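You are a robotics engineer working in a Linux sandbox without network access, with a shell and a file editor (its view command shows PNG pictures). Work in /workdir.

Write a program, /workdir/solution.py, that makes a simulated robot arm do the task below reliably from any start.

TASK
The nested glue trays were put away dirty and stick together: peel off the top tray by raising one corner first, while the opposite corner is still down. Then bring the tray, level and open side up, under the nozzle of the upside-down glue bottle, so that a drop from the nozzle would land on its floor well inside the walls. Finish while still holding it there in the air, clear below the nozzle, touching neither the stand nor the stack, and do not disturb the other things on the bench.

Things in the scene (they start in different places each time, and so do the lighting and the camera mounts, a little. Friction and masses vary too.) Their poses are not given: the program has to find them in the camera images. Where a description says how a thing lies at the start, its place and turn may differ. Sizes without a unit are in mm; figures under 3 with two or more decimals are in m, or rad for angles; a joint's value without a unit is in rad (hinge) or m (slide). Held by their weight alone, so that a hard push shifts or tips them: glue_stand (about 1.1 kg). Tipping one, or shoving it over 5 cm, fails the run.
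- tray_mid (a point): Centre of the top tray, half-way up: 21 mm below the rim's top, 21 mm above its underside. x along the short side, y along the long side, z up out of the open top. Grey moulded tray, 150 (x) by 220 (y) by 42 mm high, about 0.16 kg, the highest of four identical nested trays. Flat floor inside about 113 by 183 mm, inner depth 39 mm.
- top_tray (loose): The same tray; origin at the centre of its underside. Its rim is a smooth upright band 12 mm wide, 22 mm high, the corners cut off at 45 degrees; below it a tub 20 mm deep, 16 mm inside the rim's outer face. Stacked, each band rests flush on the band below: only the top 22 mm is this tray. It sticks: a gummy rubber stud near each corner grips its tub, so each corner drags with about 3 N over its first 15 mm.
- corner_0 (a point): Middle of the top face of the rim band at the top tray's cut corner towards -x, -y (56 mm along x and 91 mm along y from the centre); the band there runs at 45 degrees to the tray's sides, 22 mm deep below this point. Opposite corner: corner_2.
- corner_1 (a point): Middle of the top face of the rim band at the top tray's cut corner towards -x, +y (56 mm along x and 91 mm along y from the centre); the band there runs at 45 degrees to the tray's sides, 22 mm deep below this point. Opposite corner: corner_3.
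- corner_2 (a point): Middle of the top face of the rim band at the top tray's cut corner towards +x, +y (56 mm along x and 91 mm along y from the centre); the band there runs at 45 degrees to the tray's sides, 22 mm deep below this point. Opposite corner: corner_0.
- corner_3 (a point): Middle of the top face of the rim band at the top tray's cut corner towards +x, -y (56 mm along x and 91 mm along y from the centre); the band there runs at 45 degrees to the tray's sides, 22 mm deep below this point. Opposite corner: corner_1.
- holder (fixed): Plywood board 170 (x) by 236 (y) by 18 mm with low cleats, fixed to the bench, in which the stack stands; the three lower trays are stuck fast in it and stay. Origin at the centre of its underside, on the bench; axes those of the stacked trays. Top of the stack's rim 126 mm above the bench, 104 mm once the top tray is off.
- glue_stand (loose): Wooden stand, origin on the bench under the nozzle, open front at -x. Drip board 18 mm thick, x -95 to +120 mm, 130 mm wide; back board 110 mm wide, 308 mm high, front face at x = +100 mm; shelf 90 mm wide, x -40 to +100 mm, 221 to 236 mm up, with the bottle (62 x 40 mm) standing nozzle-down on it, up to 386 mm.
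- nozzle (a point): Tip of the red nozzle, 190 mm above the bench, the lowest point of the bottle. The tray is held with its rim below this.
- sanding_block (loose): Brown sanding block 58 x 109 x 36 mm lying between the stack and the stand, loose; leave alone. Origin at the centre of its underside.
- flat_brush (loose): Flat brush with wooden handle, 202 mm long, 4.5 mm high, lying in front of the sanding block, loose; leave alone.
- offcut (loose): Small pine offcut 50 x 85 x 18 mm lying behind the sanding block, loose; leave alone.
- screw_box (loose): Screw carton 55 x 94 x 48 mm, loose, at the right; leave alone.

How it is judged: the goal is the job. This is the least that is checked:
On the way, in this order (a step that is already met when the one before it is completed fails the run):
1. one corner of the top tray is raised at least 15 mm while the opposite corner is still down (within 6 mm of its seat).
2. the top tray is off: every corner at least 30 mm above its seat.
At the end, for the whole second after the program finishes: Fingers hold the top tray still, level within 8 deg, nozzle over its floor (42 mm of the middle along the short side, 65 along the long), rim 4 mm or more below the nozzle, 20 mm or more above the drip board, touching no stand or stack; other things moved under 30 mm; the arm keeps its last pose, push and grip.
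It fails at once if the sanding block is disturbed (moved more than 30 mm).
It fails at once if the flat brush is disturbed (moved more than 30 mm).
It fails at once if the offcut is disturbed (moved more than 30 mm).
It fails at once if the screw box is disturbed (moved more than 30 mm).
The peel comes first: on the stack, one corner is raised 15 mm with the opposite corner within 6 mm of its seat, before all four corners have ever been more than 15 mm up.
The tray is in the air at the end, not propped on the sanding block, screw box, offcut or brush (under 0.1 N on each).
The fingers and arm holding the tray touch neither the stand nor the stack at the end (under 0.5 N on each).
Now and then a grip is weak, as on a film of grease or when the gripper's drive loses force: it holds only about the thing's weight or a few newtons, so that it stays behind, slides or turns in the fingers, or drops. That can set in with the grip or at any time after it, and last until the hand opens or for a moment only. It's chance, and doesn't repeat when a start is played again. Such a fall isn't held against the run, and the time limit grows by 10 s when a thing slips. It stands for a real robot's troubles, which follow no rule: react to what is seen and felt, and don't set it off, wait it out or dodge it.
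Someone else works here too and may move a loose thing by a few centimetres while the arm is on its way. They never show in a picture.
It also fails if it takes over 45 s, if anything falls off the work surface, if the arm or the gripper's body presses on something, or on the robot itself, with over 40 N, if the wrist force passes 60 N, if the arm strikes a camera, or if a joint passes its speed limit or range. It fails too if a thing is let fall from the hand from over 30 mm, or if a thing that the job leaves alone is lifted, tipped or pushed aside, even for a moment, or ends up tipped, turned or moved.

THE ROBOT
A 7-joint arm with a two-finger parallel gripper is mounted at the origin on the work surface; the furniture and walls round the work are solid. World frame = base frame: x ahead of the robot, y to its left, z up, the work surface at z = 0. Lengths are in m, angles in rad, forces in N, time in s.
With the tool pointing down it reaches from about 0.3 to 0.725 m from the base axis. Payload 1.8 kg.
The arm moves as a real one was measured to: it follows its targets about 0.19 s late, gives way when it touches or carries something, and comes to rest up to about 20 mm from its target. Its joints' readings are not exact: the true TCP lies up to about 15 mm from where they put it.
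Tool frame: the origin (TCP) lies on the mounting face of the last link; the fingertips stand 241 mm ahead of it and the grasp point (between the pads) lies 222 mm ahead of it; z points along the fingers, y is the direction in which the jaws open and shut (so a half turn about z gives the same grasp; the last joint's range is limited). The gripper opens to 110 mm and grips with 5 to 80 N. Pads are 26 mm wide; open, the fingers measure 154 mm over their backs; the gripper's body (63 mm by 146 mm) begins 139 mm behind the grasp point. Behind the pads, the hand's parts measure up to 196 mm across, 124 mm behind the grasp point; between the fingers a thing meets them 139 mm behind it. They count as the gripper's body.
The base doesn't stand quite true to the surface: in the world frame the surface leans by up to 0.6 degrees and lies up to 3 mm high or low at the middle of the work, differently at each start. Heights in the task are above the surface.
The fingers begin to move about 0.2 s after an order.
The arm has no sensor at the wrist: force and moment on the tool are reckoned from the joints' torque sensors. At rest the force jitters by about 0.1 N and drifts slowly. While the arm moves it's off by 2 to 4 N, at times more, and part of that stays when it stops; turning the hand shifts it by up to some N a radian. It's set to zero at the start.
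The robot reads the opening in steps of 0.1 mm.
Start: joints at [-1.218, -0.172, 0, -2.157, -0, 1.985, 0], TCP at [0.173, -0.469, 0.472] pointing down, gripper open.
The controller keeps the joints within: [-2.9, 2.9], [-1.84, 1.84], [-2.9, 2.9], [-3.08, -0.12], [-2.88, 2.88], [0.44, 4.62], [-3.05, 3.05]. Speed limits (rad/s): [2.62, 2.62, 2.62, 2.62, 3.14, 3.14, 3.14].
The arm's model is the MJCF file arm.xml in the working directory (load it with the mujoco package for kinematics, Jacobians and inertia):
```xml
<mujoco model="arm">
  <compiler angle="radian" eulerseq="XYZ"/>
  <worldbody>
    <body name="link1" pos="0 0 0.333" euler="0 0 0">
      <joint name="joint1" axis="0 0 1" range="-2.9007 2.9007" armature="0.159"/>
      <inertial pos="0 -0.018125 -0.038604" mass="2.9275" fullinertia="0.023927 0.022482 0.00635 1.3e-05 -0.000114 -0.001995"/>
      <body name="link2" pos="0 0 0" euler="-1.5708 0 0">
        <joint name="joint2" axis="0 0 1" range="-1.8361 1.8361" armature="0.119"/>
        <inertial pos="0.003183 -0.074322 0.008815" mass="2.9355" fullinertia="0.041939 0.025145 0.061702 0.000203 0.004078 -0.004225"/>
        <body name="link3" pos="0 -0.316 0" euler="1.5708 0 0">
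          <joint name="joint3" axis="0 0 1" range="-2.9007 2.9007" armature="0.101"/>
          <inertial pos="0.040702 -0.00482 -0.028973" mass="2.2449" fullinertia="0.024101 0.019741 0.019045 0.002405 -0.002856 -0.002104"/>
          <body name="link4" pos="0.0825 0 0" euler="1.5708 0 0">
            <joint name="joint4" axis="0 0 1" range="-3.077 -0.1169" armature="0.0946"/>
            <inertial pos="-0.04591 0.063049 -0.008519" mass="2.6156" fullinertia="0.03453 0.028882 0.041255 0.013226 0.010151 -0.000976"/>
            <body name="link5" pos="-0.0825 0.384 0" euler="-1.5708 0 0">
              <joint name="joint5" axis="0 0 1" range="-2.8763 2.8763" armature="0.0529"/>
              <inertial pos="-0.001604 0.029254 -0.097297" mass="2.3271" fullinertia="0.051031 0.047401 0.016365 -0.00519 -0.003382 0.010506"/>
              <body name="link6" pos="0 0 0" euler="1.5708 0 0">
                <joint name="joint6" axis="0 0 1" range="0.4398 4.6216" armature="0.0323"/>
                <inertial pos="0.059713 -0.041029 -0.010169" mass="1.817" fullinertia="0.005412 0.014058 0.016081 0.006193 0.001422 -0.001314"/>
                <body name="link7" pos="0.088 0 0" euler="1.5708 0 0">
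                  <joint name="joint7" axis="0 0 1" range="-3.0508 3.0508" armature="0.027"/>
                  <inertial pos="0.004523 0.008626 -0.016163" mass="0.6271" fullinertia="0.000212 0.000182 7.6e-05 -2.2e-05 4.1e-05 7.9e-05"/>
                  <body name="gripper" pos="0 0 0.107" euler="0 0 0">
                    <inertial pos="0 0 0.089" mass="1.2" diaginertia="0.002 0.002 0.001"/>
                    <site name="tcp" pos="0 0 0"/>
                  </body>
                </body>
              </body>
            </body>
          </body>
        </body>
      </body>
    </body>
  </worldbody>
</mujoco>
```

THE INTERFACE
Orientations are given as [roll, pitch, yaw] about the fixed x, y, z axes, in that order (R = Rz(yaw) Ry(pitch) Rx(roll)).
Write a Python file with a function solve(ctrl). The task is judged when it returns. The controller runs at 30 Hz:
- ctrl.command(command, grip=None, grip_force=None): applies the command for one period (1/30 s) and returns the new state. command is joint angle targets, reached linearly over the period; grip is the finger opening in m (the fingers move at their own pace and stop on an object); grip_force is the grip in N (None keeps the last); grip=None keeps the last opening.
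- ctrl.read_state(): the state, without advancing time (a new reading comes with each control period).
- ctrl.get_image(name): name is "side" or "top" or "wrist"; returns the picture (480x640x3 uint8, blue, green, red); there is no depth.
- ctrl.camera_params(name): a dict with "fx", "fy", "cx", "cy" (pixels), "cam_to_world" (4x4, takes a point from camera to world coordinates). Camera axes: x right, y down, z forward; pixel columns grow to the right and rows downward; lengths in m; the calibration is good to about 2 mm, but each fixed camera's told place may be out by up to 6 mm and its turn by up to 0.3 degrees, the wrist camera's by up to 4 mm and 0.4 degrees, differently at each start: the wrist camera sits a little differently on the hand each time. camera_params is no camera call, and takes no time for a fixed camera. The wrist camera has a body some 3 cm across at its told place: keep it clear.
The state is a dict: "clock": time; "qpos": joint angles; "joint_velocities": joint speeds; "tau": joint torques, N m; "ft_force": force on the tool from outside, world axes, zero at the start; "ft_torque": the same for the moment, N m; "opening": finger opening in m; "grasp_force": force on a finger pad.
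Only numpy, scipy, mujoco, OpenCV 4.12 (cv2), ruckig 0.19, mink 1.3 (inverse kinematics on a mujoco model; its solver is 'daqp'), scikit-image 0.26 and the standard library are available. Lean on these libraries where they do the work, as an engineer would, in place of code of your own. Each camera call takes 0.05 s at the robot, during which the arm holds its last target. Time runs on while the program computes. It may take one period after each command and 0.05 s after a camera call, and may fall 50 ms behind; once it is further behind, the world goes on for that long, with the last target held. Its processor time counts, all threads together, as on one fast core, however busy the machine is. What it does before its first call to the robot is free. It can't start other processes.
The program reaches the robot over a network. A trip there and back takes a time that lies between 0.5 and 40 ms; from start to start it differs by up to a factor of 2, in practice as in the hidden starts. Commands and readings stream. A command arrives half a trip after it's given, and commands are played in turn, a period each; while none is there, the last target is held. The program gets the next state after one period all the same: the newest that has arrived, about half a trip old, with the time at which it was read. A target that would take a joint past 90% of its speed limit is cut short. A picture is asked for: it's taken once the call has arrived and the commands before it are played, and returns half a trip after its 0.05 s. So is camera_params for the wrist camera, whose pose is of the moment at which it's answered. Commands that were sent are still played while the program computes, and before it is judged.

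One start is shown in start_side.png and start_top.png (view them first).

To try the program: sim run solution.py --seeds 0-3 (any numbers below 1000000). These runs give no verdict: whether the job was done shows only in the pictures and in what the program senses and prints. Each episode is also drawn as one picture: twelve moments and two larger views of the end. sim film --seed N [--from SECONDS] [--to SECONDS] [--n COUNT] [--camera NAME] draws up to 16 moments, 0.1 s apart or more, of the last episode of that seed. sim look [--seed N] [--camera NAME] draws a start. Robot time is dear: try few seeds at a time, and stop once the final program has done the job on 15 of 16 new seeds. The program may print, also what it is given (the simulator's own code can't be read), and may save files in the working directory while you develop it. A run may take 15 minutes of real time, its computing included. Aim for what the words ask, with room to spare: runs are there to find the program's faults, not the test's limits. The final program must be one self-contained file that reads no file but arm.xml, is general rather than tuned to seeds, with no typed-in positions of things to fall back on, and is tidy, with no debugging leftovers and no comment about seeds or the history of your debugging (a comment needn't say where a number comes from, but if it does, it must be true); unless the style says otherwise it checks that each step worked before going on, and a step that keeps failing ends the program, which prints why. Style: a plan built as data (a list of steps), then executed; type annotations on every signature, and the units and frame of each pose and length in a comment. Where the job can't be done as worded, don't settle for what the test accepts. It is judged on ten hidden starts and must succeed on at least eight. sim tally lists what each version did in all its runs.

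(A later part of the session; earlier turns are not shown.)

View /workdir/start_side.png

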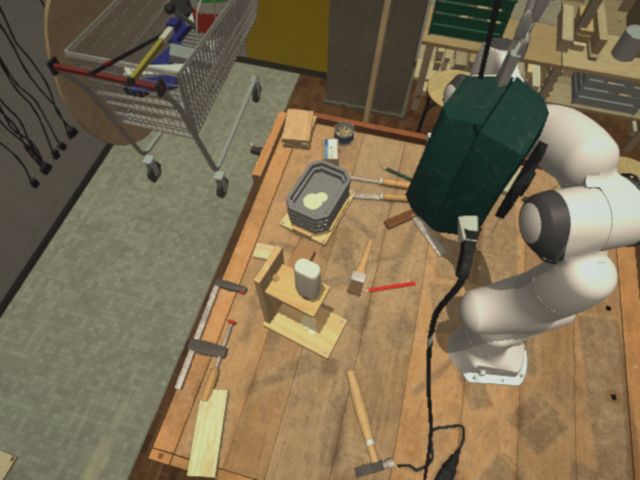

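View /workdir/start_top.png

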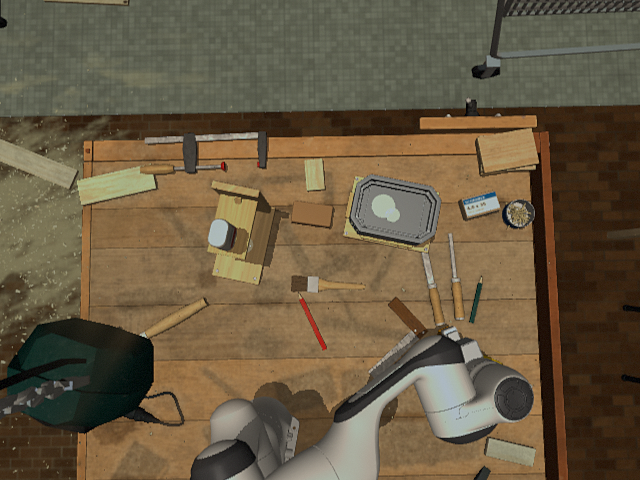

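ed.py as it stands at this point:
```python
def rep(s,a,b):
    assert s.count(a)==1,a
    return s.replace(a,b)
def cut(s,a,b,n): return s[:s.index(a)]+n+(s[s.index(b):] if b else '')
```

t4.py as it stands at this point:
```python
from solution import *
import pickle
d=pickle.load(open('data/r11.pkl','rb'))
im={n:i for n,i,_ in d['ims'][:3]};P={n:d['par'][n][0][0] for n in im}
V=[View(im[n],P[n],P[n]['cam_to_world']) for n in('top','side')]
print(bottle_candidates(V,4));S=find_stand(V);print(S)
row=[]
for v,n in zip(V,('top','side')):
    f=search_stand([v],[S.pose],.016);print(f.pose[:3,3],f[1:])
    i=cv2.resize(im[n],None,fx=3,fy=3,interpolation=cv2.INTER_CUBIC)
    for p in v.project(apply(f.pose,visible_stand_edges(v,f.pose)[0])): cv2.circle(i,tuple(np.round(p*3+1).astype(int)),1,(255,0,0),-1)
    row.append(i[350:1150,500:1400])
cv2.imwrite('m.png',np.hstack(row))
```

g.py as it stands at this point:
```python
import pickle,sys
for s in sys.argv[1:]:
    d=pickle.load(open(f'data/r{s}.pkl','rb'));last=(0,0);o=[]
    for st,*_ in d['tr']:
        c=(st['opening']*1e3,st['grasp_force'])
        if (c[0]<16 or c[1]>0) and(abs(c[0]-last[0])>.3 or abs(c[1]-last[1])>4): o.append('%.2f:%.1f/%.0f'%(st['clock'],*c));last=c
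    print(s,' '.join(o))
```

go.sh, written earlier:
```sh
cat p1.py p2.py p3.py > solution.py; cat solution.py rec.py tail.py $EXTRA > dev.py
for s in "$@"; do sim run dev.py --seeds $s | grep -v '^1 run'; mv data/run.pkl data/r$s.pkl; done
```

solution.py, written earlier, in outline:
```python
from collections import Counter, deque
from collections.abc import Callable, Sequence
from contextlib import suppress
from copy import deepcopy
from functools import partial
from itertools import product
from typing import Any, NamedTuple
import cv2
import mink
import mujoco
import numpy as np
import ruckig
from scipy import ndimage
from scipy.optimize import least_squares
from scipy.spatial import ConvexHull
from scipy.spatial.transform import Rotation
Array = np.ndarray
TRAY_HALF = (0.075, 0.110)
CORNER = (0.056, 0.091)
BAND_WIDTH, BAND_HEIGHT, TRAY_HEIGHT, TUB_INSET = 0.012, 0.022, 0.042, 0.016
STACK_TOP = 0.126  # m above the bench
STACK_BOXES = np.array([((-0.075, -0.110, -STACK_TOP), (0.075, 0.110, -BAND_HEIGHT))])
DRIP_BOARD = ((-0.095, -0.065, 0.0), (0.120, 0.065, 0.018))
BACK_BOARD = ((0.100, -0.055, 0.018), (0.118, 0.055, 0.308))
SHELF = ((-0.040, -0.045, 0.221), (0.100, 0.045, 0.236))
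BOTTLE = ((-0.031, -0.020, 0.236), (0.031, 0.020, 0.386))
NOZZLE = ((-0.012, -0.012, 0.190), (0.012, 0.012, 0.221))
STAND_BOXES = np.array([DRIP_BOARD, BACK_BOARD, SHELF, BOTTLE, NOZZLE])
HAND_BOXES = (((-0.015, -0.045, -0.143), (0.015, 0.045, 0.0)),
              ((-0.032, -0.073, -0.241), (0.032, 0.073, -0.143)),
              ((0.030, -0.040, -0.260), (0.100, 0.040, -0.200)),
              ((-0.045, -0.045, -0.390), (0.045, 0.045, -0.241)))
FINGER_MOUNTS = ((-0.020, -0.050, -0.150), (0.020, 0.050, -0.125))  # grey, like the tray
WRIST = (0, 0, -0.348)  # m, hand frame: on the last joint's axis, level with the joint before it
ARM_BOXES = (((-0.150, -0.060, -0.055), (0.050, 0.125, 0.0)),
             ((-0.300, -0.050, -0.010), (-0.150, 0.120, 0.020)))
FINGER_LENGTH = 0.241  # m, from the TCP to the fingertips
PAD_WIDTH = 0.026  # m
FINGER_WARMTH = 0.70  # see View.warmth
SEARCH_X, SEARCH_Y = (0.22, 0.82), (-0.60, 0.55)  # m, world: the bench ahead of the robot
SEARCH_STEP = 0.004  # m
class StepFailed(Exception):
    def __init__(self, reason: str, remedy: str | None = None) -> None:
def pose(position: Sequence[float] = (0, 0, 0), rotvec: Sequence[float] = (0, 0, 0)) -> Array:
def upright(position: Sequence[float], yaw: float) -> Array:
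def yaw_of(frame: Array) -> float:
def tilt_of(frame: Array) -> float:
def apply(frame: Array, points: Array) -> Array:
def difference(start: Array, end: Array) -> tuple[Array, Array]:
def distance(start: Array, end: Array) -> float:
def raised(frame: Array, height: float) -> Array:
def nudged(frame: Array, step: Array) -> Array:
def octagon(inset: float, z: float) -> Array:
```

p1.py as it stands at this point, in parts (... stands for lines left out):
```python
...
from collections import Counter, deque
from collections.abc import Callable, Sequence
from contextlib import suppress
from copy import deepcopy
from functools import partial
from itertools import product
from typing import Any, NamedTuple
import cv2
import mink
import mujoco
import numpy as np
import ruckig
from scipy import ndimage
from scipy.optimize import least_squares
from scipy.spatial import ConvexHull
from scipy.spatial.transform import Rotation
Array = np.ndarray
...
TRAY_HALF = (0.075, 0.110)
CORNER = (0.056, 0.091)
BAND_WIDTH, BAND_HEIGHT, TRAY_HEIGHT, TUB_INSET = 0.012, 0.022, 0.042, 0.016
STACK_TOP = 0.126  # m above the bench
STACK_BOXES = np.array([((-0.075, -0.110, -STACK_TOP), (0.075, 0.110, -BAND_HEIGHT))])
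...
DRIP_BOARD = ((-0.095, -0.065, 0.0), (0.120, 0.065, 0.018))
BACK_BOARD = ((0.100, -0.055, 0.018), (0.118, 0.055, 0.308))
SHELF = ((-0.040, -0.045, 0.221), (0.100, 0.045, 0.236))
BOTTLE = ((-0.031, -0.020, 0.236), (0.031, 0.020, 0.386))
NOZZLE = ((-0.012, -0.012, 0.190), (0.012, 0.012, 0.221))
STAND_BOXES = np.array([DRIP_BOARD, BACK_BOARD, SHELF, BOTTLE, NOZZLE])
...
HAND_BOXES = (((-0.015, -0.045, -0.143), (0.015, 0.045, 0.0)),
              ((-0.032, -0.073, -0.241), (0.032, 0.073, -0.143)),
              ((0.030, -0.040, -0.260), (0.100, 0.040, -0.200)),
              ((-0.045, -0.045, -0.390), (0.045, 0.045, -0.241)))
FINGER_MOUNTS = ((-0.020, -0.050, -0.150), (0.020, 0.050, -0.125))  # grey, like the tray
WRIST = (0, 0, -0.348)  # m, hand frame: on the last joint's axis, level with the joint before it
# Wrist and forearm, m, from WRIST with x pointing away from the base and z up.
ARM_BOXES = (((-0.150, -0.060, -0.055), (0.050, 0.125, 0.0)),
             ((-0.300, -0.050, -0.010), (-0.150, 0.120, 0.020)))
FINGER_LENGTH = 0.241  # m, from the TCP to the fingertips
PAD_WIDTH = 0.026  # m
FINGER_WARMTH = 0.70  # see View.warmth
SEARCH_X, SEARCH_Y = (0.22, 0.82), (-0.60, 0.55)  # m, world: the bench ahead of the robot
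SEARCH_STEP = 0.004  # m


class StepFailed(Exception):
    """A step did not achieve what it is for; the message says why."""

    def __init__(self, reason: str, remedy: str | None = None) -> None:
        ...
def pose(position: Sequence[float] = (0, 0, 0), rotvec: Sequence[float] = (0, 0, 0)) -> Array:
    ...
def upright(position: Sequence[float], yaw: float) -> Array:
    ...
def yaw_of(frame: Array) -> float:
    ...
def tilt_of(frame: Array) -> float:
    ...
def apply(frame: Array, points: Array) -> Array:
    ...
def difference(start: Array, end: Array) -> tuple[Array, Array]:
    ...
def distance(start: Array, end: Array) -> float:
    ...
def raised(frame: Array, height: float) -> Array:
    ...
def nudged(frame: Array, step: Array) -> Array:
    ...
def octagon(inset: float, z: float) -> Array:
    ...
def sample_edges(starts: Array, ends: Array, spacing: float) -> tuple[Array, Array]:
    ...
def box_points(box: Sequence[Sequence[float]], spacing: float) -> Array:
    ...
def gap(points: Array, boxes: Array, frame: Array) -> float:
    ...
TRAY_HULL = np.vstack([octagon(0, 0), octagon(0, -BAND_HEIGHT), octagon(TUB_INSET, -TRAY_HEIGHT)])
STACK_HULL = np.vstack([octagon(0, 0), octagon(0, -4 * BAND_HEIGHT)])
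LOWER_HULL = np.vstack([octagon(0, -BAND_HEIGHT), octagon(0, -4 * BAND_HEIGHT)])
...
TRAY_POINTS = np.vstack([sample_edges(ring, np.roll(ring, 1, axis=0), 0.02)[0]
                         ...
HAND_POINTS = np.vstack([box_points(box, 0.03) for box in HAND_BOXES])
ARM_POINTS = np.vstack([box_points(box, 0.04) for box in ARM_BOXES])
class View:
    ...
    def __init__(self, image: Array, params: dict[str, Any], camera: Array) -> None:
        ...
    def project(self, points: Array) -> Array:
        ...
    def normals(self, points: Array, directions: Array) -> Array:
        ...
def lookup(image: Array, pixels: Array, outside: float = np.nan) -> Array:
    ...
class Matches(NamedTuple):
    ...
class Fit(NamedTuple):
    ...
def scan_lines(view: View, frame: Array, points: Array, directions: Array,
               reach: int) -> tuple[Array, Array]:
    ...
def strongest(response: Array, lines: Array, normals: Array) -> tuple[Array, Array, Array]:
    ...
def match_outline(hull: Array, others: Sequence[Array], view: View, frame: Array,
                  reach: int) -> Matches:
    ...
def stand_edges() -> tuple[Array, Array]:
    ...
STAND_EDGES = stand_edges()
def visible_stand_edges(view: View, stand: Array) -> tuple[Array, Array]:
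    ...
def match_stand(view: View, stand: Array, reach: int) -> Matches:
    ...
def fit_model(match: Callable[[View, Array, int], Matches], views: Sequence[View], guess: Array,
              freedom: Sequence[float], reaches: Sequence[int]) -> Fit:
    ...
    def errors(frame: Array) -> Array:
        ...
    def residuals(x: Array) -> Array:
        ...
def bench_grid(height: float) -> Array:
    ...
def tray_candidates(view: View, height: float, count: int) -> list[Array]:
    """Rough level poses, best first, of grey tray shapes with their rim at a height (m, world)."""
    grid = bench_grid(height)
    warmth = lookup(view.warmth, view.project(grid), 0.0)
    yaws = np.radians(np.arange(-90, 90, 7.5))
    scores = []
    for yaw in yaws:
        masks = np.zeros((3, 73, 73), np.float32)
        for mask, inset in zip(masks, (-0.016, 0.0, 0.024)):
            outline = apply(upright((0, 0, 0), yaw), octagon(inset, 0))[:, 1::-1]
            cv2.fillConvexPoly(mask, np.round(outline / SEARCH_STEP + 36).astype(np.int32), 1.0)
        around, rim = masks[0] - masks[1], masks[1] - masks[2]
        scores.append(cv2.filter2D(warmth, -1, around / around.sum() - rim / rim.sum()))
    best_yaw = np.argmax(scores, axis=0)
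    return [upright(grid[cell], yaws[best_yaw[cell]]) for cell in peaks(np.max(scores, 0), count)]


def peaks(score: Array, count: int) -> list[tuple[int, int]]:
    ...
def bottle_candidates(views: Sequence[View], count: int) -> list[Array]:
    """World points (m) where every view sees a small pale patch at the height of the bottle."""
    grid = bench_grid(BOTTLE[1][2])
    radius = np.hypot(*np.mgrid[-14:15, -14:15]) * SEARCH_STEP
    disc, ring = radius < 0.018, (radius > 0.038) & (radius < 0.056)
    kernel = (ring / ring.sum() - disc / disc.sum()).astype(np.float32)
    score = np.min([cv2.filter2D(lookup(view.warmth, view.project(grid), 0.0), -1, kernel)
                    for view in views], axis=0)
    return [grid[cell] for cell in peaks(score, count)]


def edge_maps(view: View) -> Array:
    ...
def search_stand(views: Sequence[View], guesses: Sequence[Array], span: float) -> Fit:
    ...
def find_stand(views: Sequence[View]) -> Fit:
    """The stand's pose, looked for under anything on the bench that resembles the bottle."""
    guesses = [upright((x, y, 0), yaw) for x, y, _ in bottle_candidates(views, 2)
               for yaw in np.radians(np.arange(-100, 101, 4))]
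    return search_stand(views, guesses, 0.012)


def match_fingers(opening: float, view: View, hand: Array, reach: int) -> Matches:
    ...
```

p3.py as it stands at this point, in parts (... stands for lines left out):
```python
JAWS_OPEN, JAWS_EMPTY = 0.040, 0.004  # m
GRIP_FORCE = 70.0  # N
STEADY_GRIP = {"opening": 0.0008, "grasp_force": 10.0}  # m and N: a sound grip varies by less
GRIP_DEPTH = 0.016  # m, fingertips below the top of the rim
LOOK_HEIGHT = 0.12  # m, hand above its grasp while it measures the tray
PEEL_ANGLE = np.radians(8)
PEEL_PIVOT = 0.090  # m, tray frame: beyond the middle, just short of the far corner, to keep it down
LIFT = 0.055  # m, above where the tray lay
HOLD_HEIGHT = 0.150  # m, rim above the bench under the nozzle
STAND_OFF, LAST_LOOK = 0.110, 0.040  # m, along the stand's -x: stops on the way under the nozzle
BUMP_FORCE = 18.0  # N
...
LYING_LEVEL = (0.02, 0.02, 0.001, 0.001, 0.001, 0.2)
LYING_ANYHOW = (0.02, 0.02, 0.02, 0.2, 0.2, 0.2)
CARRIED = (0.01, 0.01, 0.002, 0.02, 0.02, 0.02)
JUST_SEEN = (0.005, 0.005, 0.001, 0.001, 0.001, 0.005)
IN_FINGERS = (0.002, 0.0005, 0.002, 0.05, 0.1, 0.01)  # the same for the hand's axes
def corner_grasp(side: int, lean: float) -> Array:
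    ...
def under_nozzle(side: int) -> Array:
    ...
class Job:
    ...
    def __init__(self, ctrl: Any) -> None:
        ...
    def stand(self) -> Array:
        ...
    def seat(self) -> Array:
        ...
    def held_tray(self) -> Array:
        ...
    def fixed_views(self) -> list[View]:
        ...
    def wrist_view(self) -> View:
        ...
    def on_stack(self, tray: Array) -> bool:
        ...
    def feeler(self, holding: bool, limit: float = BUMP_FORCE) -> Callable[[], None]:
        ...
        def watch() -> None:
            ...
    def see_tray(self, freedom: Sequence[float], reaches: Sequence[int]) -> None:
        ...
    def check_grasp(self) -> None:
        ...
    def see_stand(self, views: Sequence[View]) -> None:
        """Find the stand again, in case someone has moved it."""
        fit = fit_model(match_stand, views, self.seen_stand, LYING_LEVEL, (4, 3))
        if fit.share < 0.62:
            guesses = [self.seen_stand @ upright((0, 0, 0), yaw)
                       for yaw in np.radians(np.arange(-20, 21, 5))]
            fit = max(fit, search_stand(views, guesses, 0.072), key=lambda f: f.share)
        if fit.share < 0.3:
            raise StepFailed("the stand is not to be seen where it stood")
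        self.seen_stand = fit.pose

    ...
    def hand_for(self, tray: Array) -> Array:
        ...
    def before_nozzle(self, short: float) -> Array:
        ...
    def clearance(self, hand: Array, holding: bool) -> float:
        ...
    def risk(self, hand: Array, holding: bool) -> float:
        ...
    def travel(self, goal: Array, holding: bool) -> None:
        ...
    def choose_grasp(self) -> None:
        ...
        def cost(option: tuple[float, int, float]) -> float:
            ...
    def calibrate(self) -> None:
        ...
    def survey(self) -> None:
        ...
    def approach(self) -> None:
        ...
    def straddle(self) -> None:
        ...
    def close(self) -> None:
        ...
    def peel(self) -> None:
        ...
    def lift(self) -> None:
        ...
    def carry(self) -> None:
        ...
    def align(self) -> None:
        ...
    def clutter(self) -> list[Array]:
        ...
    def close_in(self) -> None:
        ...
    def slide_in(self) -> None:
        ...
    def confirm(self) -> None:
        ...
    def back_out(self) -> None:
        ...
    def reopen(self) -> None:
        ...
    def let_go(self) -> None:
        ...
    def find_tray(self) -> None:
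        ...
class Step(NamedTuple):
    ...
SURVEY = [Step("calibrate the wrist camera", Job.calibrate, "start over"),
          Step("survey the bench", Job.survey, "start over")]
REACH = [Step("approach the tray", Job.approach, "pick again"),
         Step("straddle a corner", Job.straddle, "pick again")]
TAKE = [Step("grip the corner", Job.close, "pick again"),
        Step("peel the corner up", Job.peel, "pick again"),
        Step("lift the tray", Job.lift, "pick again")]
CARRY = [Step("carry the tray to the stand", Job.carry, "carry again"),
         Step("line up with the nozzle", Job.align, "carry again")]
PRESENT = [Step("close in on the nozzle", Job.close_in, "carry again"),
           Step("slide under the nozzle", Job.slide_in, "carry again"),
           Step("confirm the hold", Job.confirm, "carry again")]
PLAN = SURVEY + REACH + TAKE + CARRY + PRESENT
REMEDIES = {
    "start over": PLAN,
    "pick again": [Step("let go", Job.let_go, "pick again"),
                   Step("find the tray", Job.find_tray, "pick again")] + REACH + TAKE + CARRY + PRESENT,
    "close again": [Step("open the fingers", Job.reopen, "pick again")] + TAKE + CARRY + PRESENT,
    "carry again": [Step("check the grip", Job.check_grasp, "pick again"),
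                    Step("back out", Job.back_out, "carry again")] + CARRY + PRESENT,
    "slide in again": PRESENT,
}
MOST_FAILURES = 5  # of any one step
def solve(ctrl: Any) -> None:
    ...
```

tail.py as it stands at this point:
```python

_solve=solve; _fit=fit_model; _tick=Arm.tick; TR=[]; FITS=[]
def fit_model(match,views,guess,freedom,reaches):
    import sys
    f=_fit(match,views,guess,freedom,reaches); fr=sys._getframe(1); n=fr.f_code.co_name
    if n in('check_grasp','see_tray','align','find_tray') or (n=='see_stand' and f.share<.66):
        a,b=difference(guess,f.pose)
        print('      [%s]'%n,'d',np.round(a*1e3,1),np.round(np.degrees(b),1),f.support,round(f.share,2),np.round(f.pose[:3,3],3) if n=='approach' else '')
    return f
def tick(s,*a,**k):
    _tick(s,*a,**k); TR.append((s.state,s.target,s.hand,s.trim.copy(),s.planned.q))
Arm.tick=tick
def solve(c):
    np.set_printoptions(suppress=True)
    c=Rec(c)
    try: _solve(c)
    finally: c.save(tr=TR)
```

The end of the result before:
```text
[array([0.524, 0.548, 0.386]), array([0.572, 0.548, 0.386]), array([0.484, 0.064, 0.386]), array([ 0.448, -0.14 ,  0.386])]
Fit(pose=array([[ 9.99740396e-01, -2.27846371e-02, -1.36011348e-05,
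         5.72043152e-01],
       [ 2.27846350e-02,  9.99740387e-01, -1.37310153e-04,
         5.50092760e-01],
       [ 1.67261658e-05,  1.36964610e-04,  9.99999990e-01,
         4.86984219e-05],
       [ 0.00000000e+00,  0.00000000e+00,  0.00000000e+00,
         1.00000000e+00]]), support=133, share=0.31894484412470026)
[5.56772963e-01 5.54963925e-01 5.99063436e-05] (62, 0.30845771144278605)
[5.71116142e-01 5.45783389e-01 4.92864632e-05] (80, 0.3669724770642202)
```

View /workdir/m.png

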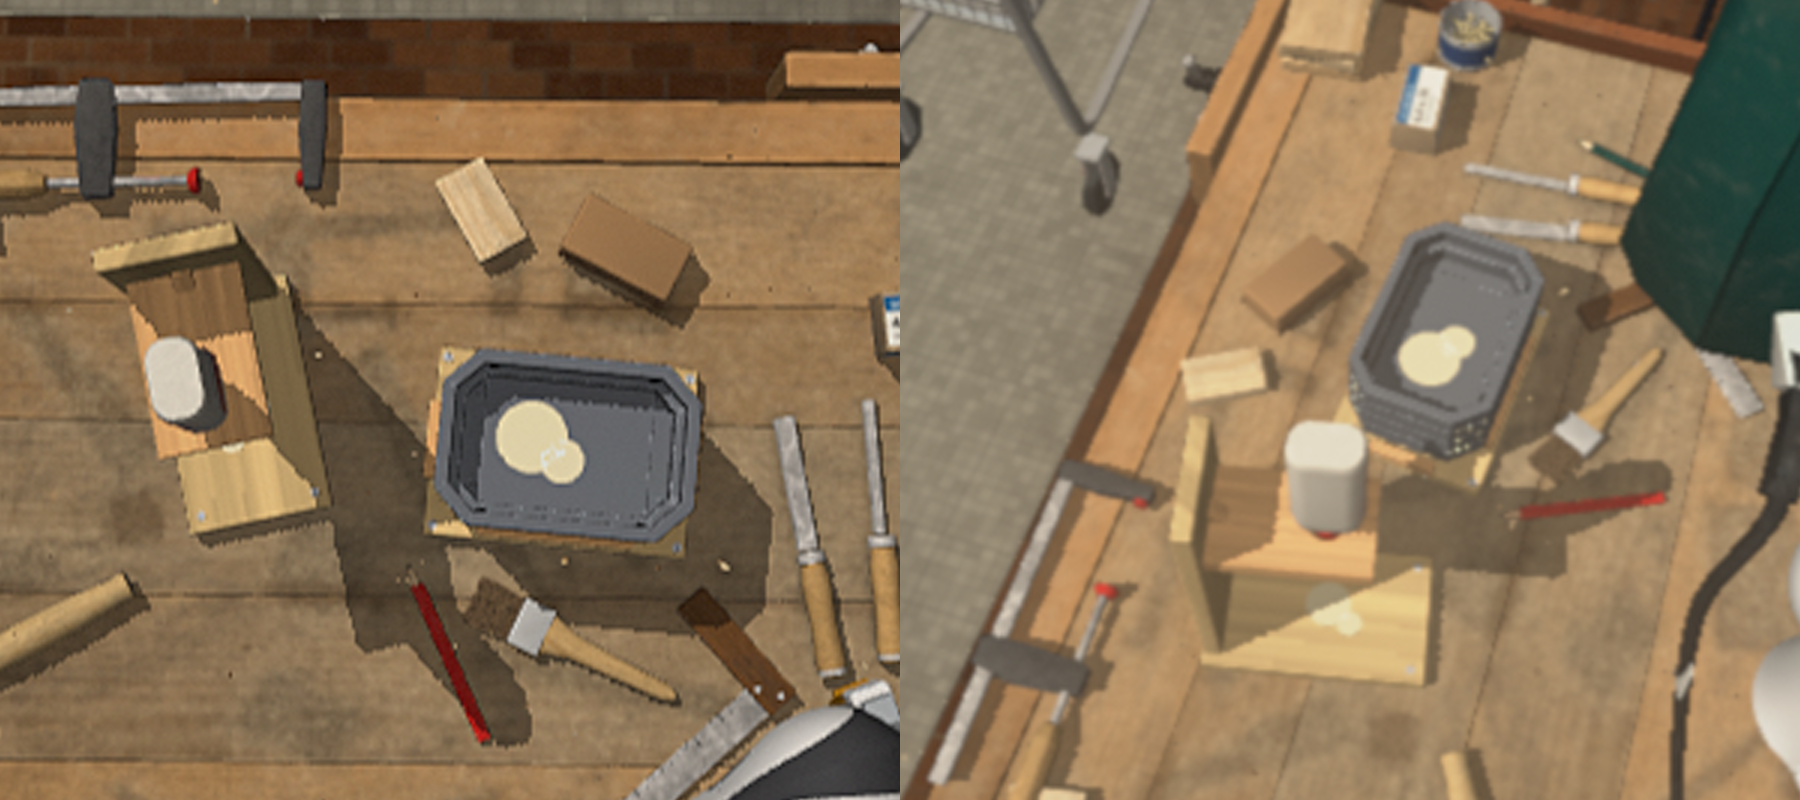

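```bash
cd /workdir; python - <<'E'
from ed import *
s=open('p1.py').read()
s=s.replace("view.project(grid), 0.0)","view.project(grid), WOOD_WARMTH)")
s=rep(s,"FINGER_WARMTH = 0.70  #","WOOD_WARMTH, FINGER_WARMTH = 0.45, 0.70  #")
s=rep(s,"bottle_candidates(views, 2)","bottle_candidates(views, 4)")
s=rep(s,"(-0.60, 0.55)","(-0.60, 0.50)")
s=rep(s,"return search_stand(views, guesses, 0.012)","return search_stand(views, guesses, 0.016)")
s=rep(s,"np.arange(-100, 101, 4)","np.arange(-90, 91, 5)")
open('p1.py','w').write(s)
E
bash go.sh; cat > t4.py <<'E'
from solution import *
import pickle,glob
np.set_printoptions(precision=3,suppress=True)
for fn in sorted(glob.glob('data/r*.pkl')):
    d=pickle.load(open(fn,'rb'))
    im={n:i for n,i,_ in d['ims'][:3]};P={n:d['par'][n][0][0] for n in im}
    V=[View(im[n],P[n],P[n]['cam_to_world']) for n in('top','side')]
    S=find_stand(V);print(fn,S.pose[:2,3],round(np.degrees(yaw_of(S.pose))),np.linalg.norm(np.array(bottle_candidates(V,4))[:,:2]-S.pose[:2,3],axis=1),[round(search_stand([v],[S.pose],.016).share,2) for v in V],tray_candidates(V[0],.126,1)[0][:2,3])
E
python t4.py; bash go.sh 11 | tee o.txt; grep -q Traceback o.txt || bash go.sh 8 9 10 12 13; python g.py 8 9 10 11 12 13
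```

```text
data/r0.pkl [ 0.584 -0.261] 26 [0.01  0.386 0.397 0.216] [0.78, 0.78] [0.492 0.08 ]
data/r1.pkl [0.513 0.091] -11 [0.003 0.451 0.628 0.576] [0.74, 0.74] [ 0.528 -0.316]
data/r10.pkl [ 0.598 -0.36 ] -31 [0.008 0.396 0.248 0.11 ] [0.94, 0.76] [0.532 0.036]
data/r11.pkl [0.484 0.06 ] 14 [0.004 0.204 0.539 0.667] [0.81, 0.81] [ 0.44  -0.236]
data/r12.pkl [0.524 0.135] 18 [0.006 0.675 0.618 0.632] [0.77, 0.77] [ 0.576 -0.292]
data/r13.pkl [0.597 0.105] -45 [0.005 0.682 0.329 0.595] [0.81, 0.82] [ 0.54 -0.32]
data/r2.pkl [0.47  0.164] 9 [0.005 0.553 0.646 0.424] [0.73, 0.79] [ 0.56  -0.356]
data/r3.pkl [ 0.536 -0.025] -38 [0.007 0.249 0.369 0.467] [0.76, 0.89] [ 0.48  -0.356]
data/r4.pkl [ 0.578 -0.29 ] -20 [0.014 0.567 0.329 0.307] [0.91, 0.71] [ 0.548 -0.012]
data/r5.pkl [0.477 0.128] -8 [0.003 0.657 0.453 0.594] [0.82, 0.81] [ 0.5  -0.26]
data/r6.pkl [ 0.613 -0.237] -10 [0.004 0.42  0.513 0.267] [0.88, 0.78] [0.528 0.14 ]
data/r7.pkl [0.514 0.175] 38 [0.008 0.525 0.124 0.42 ] [0.89, 0.78] [ 0.552 -0.328]
data/r8.pkl [ 0.483 -0.268] 9 [0.007 0.281 0.335 0.552] [0.84, 0.86] [0.516 0.148]
data/r9.pkl [0.485 0.123] 6 [0.007 0.651 0.495 0.581] [0.81, 0.8] [ 0.56  -0.336]
seed 11: ran (17.14 s, 0.78 s of it while the program computed)
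  peaks (forces smoothed over 0.04 s; joint_speed as a share of its limit): {'wrist_N': 3.84, 'joint_speed': 0.42}
  printed:
     0.0 s  calibrate the wrist camera
     0.1 s  survey the bench
     1.0 s  approach the tray
     2.7 s  straddle a corner
     5.9 s  grip the corner
     6.3 s  peel the corner up
          [check_grasp] d [-0.3 -0.3 -0.1] [0.  0.2 0.1] 30 0.97 
    held corner up 29 mm, opposite corner -1 mm
     8.7 s  lift the tray
          [check_grasp] d [-0.3 -0.2  0.2] [-0.8  0.2  0.1] 26 0.96 
    10.1 s  carry the tray to the stand
          [check_grasp] d [ 0.1 -0.3  0.4] [-1.5  0.4 -0. ] 49 0.98 
    12.4 s  line up with the nozzle
          [align] d [-7.1 -8.6  3.1] [1.3 0.5 0.4] 179 0.7 
    12.5 s  close in on the nozzle
          [check_grasp] d [-0.1 -0.1  0.5] [-1.1  0.5  0. ] 50 0.98 
    14.2 s  slide under the nozzle
    15.6 s  confirm the hold
          [check_grasp] d [ 0.  -0.2  0.5] [-0.9  0.6 -0. ] 50 0.96 
    nozzle 41 mm above the rim, (8, 24) mm from the tray's middle
    done: holding the tray under the nozzle
seed 11 drawn, picture: /workdir/pics/film_25_11.png
seed 8: ran (22.42 s, 0.8 s of it while the program computed)
  peaks (forces smoothed over 0.04 s; joint_speed as a share of its limit): {'wrist_N': 5.08, 'joint_speed': 0.36}; upsets: ['glue_stand was moved 16 mm at 16.7 s']
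  printed:
     0.0 s  calibrate the wrist camera
     0.1 s  survey the bench
     0.8 s  approach the tray
     3.6 s  straddle a corner
     6.7 s  grip the corner
     7.2 s  peel the corner up
          [check_grasp] d [-0.5 -0.4  0.2] [0.  0.1 0.1] 24 1.0 
    held corner up 29 mm, opposite corner -0 mm
     9.5 s  lift the tray
          [check_grasp] d [-0.5 -0.3  0. ] [-0.7 -0.3  0.1] 26 1.0 
    11.0 s  carry the tray to the stand
          [see_stand] d [ 0.1 -0.4 -0.4] [-0.  -0.  -0.9] 275 0.64 
          [check_grasp] d [-0.3 -0.2  0.2] [-0.9  0.7  0.1] 51 1.0 
    14.3 s  line up with the nozzle
          [align] d [ 9.4 -0.9  3.2] [ 1.7 -0.4  0. ] 165 0.72 
    14.4 s  close in on the nozzle
          [check_grasp] d [-0.3 -0.2  0.1] [-1.   0.6  0.1] 50 0.98 
    16.1 s  slide under the nozzle
    17.4 s  confirm the hold
          [see_stand] d [ 0.5  6.5 -0.4] [-0.   0.  -2.5] 113 0.26 
          [check_grasp] d [-0.3 -0.2  0.4] [-0.9  0.9  0.1] 50 0.98 
    the tray is not in its place under the nozzle: slide in again
    18.1 s  close in on the nozzle
          [check_grasp] d [-0.3 -0.2  0.4] [-0.9  0.7  0.1] 50 0.98 
    19.5 s  slide under the nozzle
    20.8 s  confirm the hold
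          [check_grasp] d [-0.3 -0.2  0.6] [-0.6  0.8  0.2] 50 0.98 
    nozzle 40 mm above the rim, (10, 24) mm from the tray's middle
    done: holding the tray under the nozzle
seed 8 drawn, picture: /workdir/pics/film_26_8.png
seed 9: ran (21.62 s, 0.88 s of it while the program computed)
  peaks (forces smoothed over 0.04 s; joint_speed as a share of its limit): {'wrist_N': 4.66, 'joint_speed': 0.39}; upsets: ['glue_stand was moved 22 mm at 15.9 s']
  printed:
     0.0 s  calibrate the wrist camera
     0.1 s  survey the bench
     0.9 s  approach the tray
     2.9 s  straddle a corner
     6.0 s  grip the corner
     6.4 s  peel the corner up
          [check_grasp] d [-0.5 -0.8  0.9] [0.  0.4 0.2] 36 0.97 
    held corner up 27 mm, opposite corner -2 mm
     8.8 s  lift the tray
          [check_grasp] d [-0.5 -0.5  0. ] [-1.1 -1.2 -0.2] 34 0.89 
    10.3 s  carry the tray to the stand
          [check_grasp] d [-0.3 -0.4  2.4] [-1.2  1.4  0.1] 55 0.96 
    13.2 s  line up with the nozzle
          [align] d [ -8.  -10.3   1.9] [2.1 0.3 0.4] 228 0.81 
    13.4 s  close in on the nozzle
          [check_grasp] d [-0.2 -0.4  2.3] [-1.2  1.4  0.1] 54 0.96 
    15.1 s  slide under the nozzle
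    16.5 s  confirm the hold
          [see_stand] d [-3.5 -7.3  1. ] [-0.   0.   0.6] 195 0.49 
          [check_grasp] d [-0.3 -0.4  2.5] [-1.2  1.6  0.1] 55 0.96 
    the tray is not in its place under the nozzle: slide in again
    17.1 s  close in on the nozzle
          [check_grasp] d [-0.2 -0.3  2.2] [-1.2  1.4  0.1] 56 0.98 
    18.7 s  slide under the nozzle
    20.1 s  confirm the hold
          [check_grasp] d [-0.2 -0.4  2.3] [-1.3  1.7  0.1] 55 0.96 
    nozzle 41 mm above the rim, (8, 22) mm from the tray's middle
    done: holding the tray under the nozzle
seed 9 drawn, picture: /workdir/pics/film_27_9.png
seed 10: ran (17.82 s, 0.53 s of it while the program computed)
  peaks (forces smoothed over 0.04 s; joint_speed as a share of its limit): {'wrist_N': 5.95, 'joint_speed': 0.35}
  printed:
     0.0 s  calibrate the wrist camera
     0.1 s  survey the bench
     0.9 s  approach the tray
     3.3 s  straddle a corner
     6.4 s  grip the corner
     6.9 s  peel the corner up
          [check_grasp] d [-0.2 -0.5  0.5] [-0.3  0.1  0.1] 23 0.96 
    held corner up 29 mm, opposite corner 0 mm
     9.2 s  lift the tray
          [check_grasp] d [-0.1 -0.4  0.2] [-0.9  0.1  0. ] 26 1.0 
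    10.7 s  carry the tray to the stand
          [check_grasp] d [ 0.  -0.3  0.9] [-0.2  0.1 -0.1] 50 0.98 
    13.2 s  line up with the nozzle
          [align] d [ 8.2 -0.3  3.7] [ 2.5  0.8 -0.1] 201 0.73 
    13.3 s  close in on the nozzle
          [check_grasp] d [-0.  -0.3  0.9] [-0.3  0.1 -0.1] 49 0.96 
    15.0 s  slide under the nozzle
    16.3 s  confirm the hold
          [check_grasp] d [ 0.1 -0.1  0.8] [ 0.   0.2 -0.2] 44 0.86 
    nozzle 40 mm above the rim, (10, 24) mm from the tray's middle
    done: holding the tray under the nozzle
seed 10 drawn, picture: /workdir/pics/film_28_10.png
seed 12: ran (17.64 s, 0.57 s of it while the program computed)
  peaks (forces smoothed over 0.04 s; joint_speed as a share of its limit): {'wrist_N': 3.95, 'joint_speed': 0.36}
  printed:
     0.0 s  calibrate the wrist camera
     0.1 s  survey the bench
     0.9 s  approach the tray
     2.9 s  straddle a corner
     6.0 s  grip the corner
     6.5 s  peel the corner up
          [check_grasp] d [-0.4 -0.5 -0.6] [ 0.5 -0.7  0.1] 31 1.0 
    held corner up 27 mm, opposite corner -2 mm
     8.8 s  lift the tray
          [check_grasp] d [-0.2 -0.4 -0.4] [-0.8 -1.1 -0.1] 33 1.0 
    10.3 s  carry the tray to the stand
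          [check_grasp] d [-0.1 -0.1  1. ] [-0.6  0.5  0.1] 49 0.98 
    12.9 s  line up with the nozzle
          [align] d [-7.8 -8.7  1.6] [ 1.2 -0.1  0.2] 196 0.7 
    13.0 s  close in on the nozzle
          [check_grasp] d [-0.2 -0.1  1. ] [-0.7  0.5  0.1] 50 1.0 
    14.8 s  slide under the nozzle
    16.1 s  confirm the hold
          [see_stand] d [ 0.1 -0.1 -0.2] [-0. -0.  0.] 259 0.64 
          [check_grasp] d [-0.1 -0.1  0.8] [-0.8  0.9  0.1] 49 0.98 
    nozzle 41 mm above the rim, (8, 23) mm from the tray's middle
    done: holding the tray under the nozzle
seed 12 drawn, picture: /workdir/pics/film_29_12.png
seed 13: ran (20.4 s, 0.75 s of it while the program computed)
  peaks (forces smoothed over 0.04 s; joint_speed as a share of its limit): {'wrist_N': 6.28, 'joint_speed': 0.4}; upsets: ['glue_stand was moved 32 mm at 14.6 s']
  printed:
     0.0 s  calibrate the wrist camera
     0.1 s  survey the bench
     0.9 s  approach the tray
     2.8 s  straddle a corner
     5.9 s  grip the corner
     6.4 s  peel the corner up
    the grip changed: close again
     6.6 s  open the fingers
     7.8 s  grip the corner
     8.3 s  peel the corner up
          [check_grasp] d [ 0.2 -0.3 -0.2] [0.3 0.1 0.2] 24 0.96 
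    held corner up 29 mm, opposite corner 0 mm
    10.6 s  lift the tray
          [check_grasp] d [ 0.4 -0.1  0.4] [-2.2  0.2  0. ] 28 1.0 
    12.1 s  carry the tray to the stand
          [check_grasp] d [0.7 0.1 1.3] [-1.9  0.7 -0. ] 52 1.0 
    15.3 s  line up with the nozzle
          [see_stand] d [ 6.2 -0.3 -0.2] [0.  0.  0.1] 131 0.32 
          [align] d [ -9.5 -11.1  -3.7] [-1.1  1.3 -0.1] 217 0.8 
    15.8 s  close in on the nozzle
          [check_grasp] d [0.8 0.  1.3] [-2.   0.7 -0.1] 52 1.0 
    17.5 s  slide under the nozzle
    18.9 s  confirm the hold
          [check_grasp] d [0.7 0.  1.2] [-1.9  0.9 -0. ] 52 1.0 
    nozzle 41 mm above the rim, (10, 21) mm from the tray's middle
    done: holding the tray under the nozzle
seed 13 drawn, picture: /workdir/pics/film_30_13.png
8 7.02:12.0/0 7.05:9.5/70
9 6.28:10.2/22 6.32:9.3/70
10 6.72:10.2/23 6.76:9.5/70
11 6.19:10.2/23 6.22:9.5/70
12 6.36:10.2/22 6.39:9.3/70
13 6.23:12.0/3 6.27:9.3/70 6.43:8.2/69 6.47:9.3/30 6.50:9.7/24 6.87:10.5/13 8.13:12.0/5 8.17:7.7/70
```

```bash
cd /workdir; sed -i 's/if fit.share < 0.62:/if fit.share < 0.68:/' p3.py
sed -i "s/n=fr.f_code.co_name/n=fr.f_code.co_name; n=fr.f_back.f_code.co_name if n[0]=='<' else n/; s/if n=='approach' else/if n in('see_tray','find_tray') else/" tail.py
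cat > inj.sh <<'E'
# usage: inj.sh seed mode step ticks
cat > inj.py <<F

_cmd=Rec.command; INJ=dict(n=0)
def _c(s,q,**k):
    import sys
    f=sys._getframe(); names=[]
    while f: names.append(f.f_code.co_name); f=f.f_back
    if '$3' in names or INJ['n']>=$4: INJ['n']+=1
    n=INJ['n']-$4
    if n==0:
        print('   INJECT $2'); k=dict(grip_force=5.) if '$2'=='weak' else dict(grip=.022)
    if n==14 and '$2'=='drop': k=dict(grip=0.) if not k else k
    return _cmd(s,q,**k)
Rec.command=_c
F
EXTRA=inj.py bash go.sh $1; python g.py $1
E
bash inj.sh 10 weak carry 25; bash inj.sh 12 drop carry 35
```

```text
seed 10: ran (38.12 s, 0.88 s of it while the program computed)
  peaks (forces smoothed over 0.04 s; joint_speed as a share of its limit): {'wrist_N': 5.95, 'joint_speed': 0.35}
  printed:
     0.0 s  calibrate the wrist camera
     0.1 s  survey the bench
     0.8 s  approach the tray
          [see_tray] d [ 10.  -16.6   4.6] [-1.2 -0.4  0.1] 136 1.0 [0.542 0.026 0.131]
     3.3 s  straddle a corner
          [see_tray] d [-1.5  3.7  0. ] [ 0.  -0.   0.1] 103 0.93 [0.541 0.029 0.132]
          [see_tray] d [-0.4  1.2 -0.2] [ 0.  -0.   0.1] 93 0.96 [0.54  0.031 0.131]
     6.4 s  grip the corner
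     6.8 s  peel the corner up
          [check_grasp] d [-0.2 -0.5  0.5] [-0.2  0.1  0.1] 23 0.96 
    held corner up 29 mm, opposite corner 0 mm
     9.2 s  lift the tray
          [check_grasp] d [-0.1 -0.4  0.2] [-0.8  0.1  0. ] 26 1.0 
    10.7 s  carry the tray to the stand
       INJECT weak
    the grip changed: carry again
    11.8 s  check the grip
          [check_grasp] d [ 1.7  1.1 -1.3] [-19.9   0.2   0.1] 47 0.94 
    the tray slid or turned in the fingers: pick again
    12.1 s  let go
    17.7 s  find the tray
          [find_tray] d [11.8 -4.   3.2] [ 0.6  0.3 -0.9] 5 0.12 [0.552 0.048 0.045]
          [find_tray] d [-11.   -7.2  -1.1] [-3.4  2.3  5.2] 17 0.63 [0.529 0.045 0.081]
          [find_tray] d [ -9.3 -29.6  55. ] [41.1 -7.6  3.7] 224 0.99 [ 0.467 -0.134  0.097]
          [find_tray] d [ -9.3 -29.5  15.3] [41.1 -7.6  3.7] 224 0.99 [ 0.467 -0.134  0.097]
          [find_tray] d [ 2.4 -0.1  0.4] [ 6.5 -6.3 -1.9] 99 0.42 [ 0.434 -0.128  0.042]
          [find_tray] d [  2.2   0.3 -36.6] [ 7.8 -6.4 -2.2] 101 0.43 [ 0.434 -0.128  0.045]
          [find_tray] d [  0.7   7.8 -13.9] [-1.9  7.8 -6.3] 119 0.46 [0.713 0.108 0.028]
          [find_tray] d [ 23.5   7.7 -58.9] [-5.5 33.6 -7.2] 140 0.48 [0.735 0.108 0.023]
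    20.1 s  approach the tray
          [see_tray] d [-14.   -0.8 -13.1] [-2.1 -0.7 -1.6] 79 0.98 [ 0.463 -0.151  0.089]
    22.2 s  straddle a corner
          [see_tray] d [1.  3.3 0.6] [-0.  -0.   0.1] 63 0.8 [ 0.464 -0.148  0.089]
          [see_tray] d [0.5 0.6 0.9] [-0.  -0.   0.2] 61 0.91 [ 0.464 -0.147  0.09 ]
    25.5 s  grip the corner
    25.9 s  peel the corner up
    25.9 s  lift the tray
    the grip changed: close again
    26.2 s  open the fingers
    27.4 s  grip the corner
    27.8 s  peel the corner up
    27.8 s  lift the tray
          [check_grasp] d [-0.7 -0.3  0.3] [-1.5  0.4  0. ] 50 1.0 
    31.3 s  carry the tray to the stand
          [check_grasp] d [-0.7 -0.1  0.4] [-1.7  0.3 -0.1] 51 1.0 
    33.5 s  line up with the nozzle
          [align] d [ 8.2 -0.   2.9] [ 2.4  0.9 -0. ] 198 0.73 
    33.6 s  close in on the nozzle
          [check_grasp] d [-0.7 -0.1  0.4] [-1.8  0.3 -0.1] 48 0.94 
    35.2 s  slide under the nozzle
    36.5 s  confirm the hold
          [check_grasp] d [-0.6  0.  -0.1] [-1.7  0.4 -0.2] 44 0.86 
    nozzle 40 mm above the rim, (10, 24) mm from the tray's middle
    done: holding the tray under the nozzle
seed 10 drawn, picture: /workdir/pics/film_31_10.png
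10 6.72:10.2/23 6.75:9.5/70 11.61:11.5/4 11.68:12.3/5 11.71:13.6/5 11.74:14.8/5 11.78:14.3/5 12.61:14.0/5 12.68:13.6/5 12.74:13.2/4 12.81:12.8/5 12.88:12.4/5 12.94:12.0/5 13.04:11.6/5 13.57:12.3/5 13.64:12.8/6 13.68:13.2/6 13.71:13.6/6 13.74:14.0/6 13.78:14.3/6 13.81:14.7/6 13.88:15.2/6 13.94:15.7/6 14.01:16.1/6 14.07:16.5/6 14.18:16.9/5 14.41:17.3/6 14.51:17.7/6 14.68:18.0/6 15.31:13.1/45 15.34:10.4/65 15.51:12.2/34 15.54:19.6/0 15.57:29.2/1 15.61:34.7/1 15.64:37.4/1 15.68:38.7/1 15.71:39.3/1 15.74:39.7/1 25.81:10.2/25 25.84:9.5/70 26.01:8.3/71 26.04:9.9/22 26.07:10.8/14 26.44:12.5/0 26.48:20.1/0 26.51:29.6/0 27.24:39.9/0 27.71:10.2/25 27.74:7.8/70
seed 12: ran (34.48 s, 1.22 s of it while the program computed)
  peaks (forces smoothed over 0.04 s; joint_speed as a share of its limit): {'wrist_N': 4.92, 'joint_speed': 0.36}
  printed:
     0.0 s  calibrate the wrist camera
     0.1 s  survey the bench
     0.8 s  approach the tray
          [see_tray] d [ -0.3 -16.8   3.7] [-2.4 -0.1 -0.6] 135 0.9 [ 0.578 -0.313  0.129]
     2.8 s  straddle a corner
          [see_tray] d [0.6 3.4 0.5] [0.  0.  0.2] 100 0.91 [ 0.578 -0.309  0.13 ]
          [see_tray] d [0.1 1.  0. ] [ 0.  -0.   0.1] 91 0.95 [ 0.578 -0.308  0.13 ]
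     5.9 s  grip the corner
     6.4 s  peel the corner up
          [check_grasp] d [-0.4 -0.5 -0.6] [ 0.5 -0.8  0.1] 31 1.0 
    held corner up 27 mm, opposite corner -2 mm
     8.7 s  lift the tray
          [check_grasp] d [-0.2 -0.4 -0.4] [-0.8 -1.1 -0.1] 33 1.0 
    10.2 s  carry the tray to the stand
       INJECT drop
    the grip changed: carry again
    11.8 s  check the grip
          [check_grasp] d [-0.7 -0.3  1.2] [-5.6 31.6 -0.2] 8 0.11 
    the tray slid or turned in the fingers: pick again
    12.1 s  let go
    17.2 s  find the tray
          [find_tray] d [0. 0. 0.] [0. 0. 0.] 0 0.0 [ 0.584 -0.3    0.042]
          [find_tray] d [0. 0. 0.] [0. 0. 0.] 0 0.0 [ 0.584 -0.3    0.082]
          [find_tray] d [-4.3 -2.1 16.7] [  8.6 -18.7   1. ] 270 0.96 [ 0.396 -0.03   0.059]
          [find_tray] d [ -4.3  -2.1 -23.1] [  8.7 -18.7   1. ] 270 0.96 [ 0.396 -0.03   0.059]
          [find_tray] d [ 28.    5.6 -23.2] [-3.8 29.8 -0.1] 132 0.57 [0.736 0.106 0.019]
          [find_tray] d [ 28.1   5.6 -62. ] [-3.7 30.   0.6] 127 0.56 [0.736 0.106 0.02 ]
          [find_tray] d [-12.5   4.2  16.2] [ 25.  -14.2  -1.6] 77 0.27 [ 0.5   -0.572  0.058]
          [find_tray] d [ -5.1 -16.9 -18.6] [-13.   -1.3  12.4] 86 0.31 [ 0.507 -0.593  0.063]
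    19.5 s  approach the tray
          [see_tray] d [ 4.9  3.9 -5.7] [-4.4  2.8  0. ] 98 0.77 [ 0.4   -0.043  0.057]
    21.6 s  straddle a corner
          [see_tray] d [1.5 3.8 1.2] [ 0.  -0.   0.2] 70 0.85 [ 0.402 -0.039  0.058]
          [see_tray] d [0.1 0.8 0.1] [ 0.  -0.   0.1] 60 0.9 [ 0.402 -0.038  0.058]
    24.7 s  grip the corner
    25.2 s  peel the corner up
    25.2 s  lift the tray
          [check_grasp] d [-0.9 -0.2  0.5] [-0.5  1.1  0.2] 49 0.98 
    27.6 s  carry the tray to the stand
          [check_grasp] d [-0.9 -0.2  0.6] [-0.3  0.8  0.2] 48 0.98 
    29.1 s  line up with the nozzle
          [align] d [-7.3 -8.5  1.5] [1.5 0.1 0.4] 194 0.69 
    29.3 s  close in on the nozzle
          [check_grasp] d [-0.9 -0.2  0.6] [-0.4  0.8  0.2] 48 0.98 
    31.3 s  slide under the nozzle
    32.6 s  confirm the hold
          [see_stand] d [ 0.1 -0.2 -0.1] [-0.  -0.   0.1] 263 0.65 
          [check_grasp] d [-0.8 -0.2  0.5] [-0.5  1.2  0.2] 49 0.98 
    nozzle 42 mm above the rim, (9, 23) mm from the tray's middle
    done: holding the tray under the nozzle
seed 12 drawn, picture: /workdir/pics/film_32_12.png
12 6.25:10.2/22 6.28:9.3/70 11.65:11.1/7 12.22:12.9/0 12.25:6.4/0 12.28:3.2/0 12.32:1.5/0 12.35:0.8/0 14.95:2.0/0 14.98:9.6/0 25.02:10.2/23 25.06:9.5/70
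```

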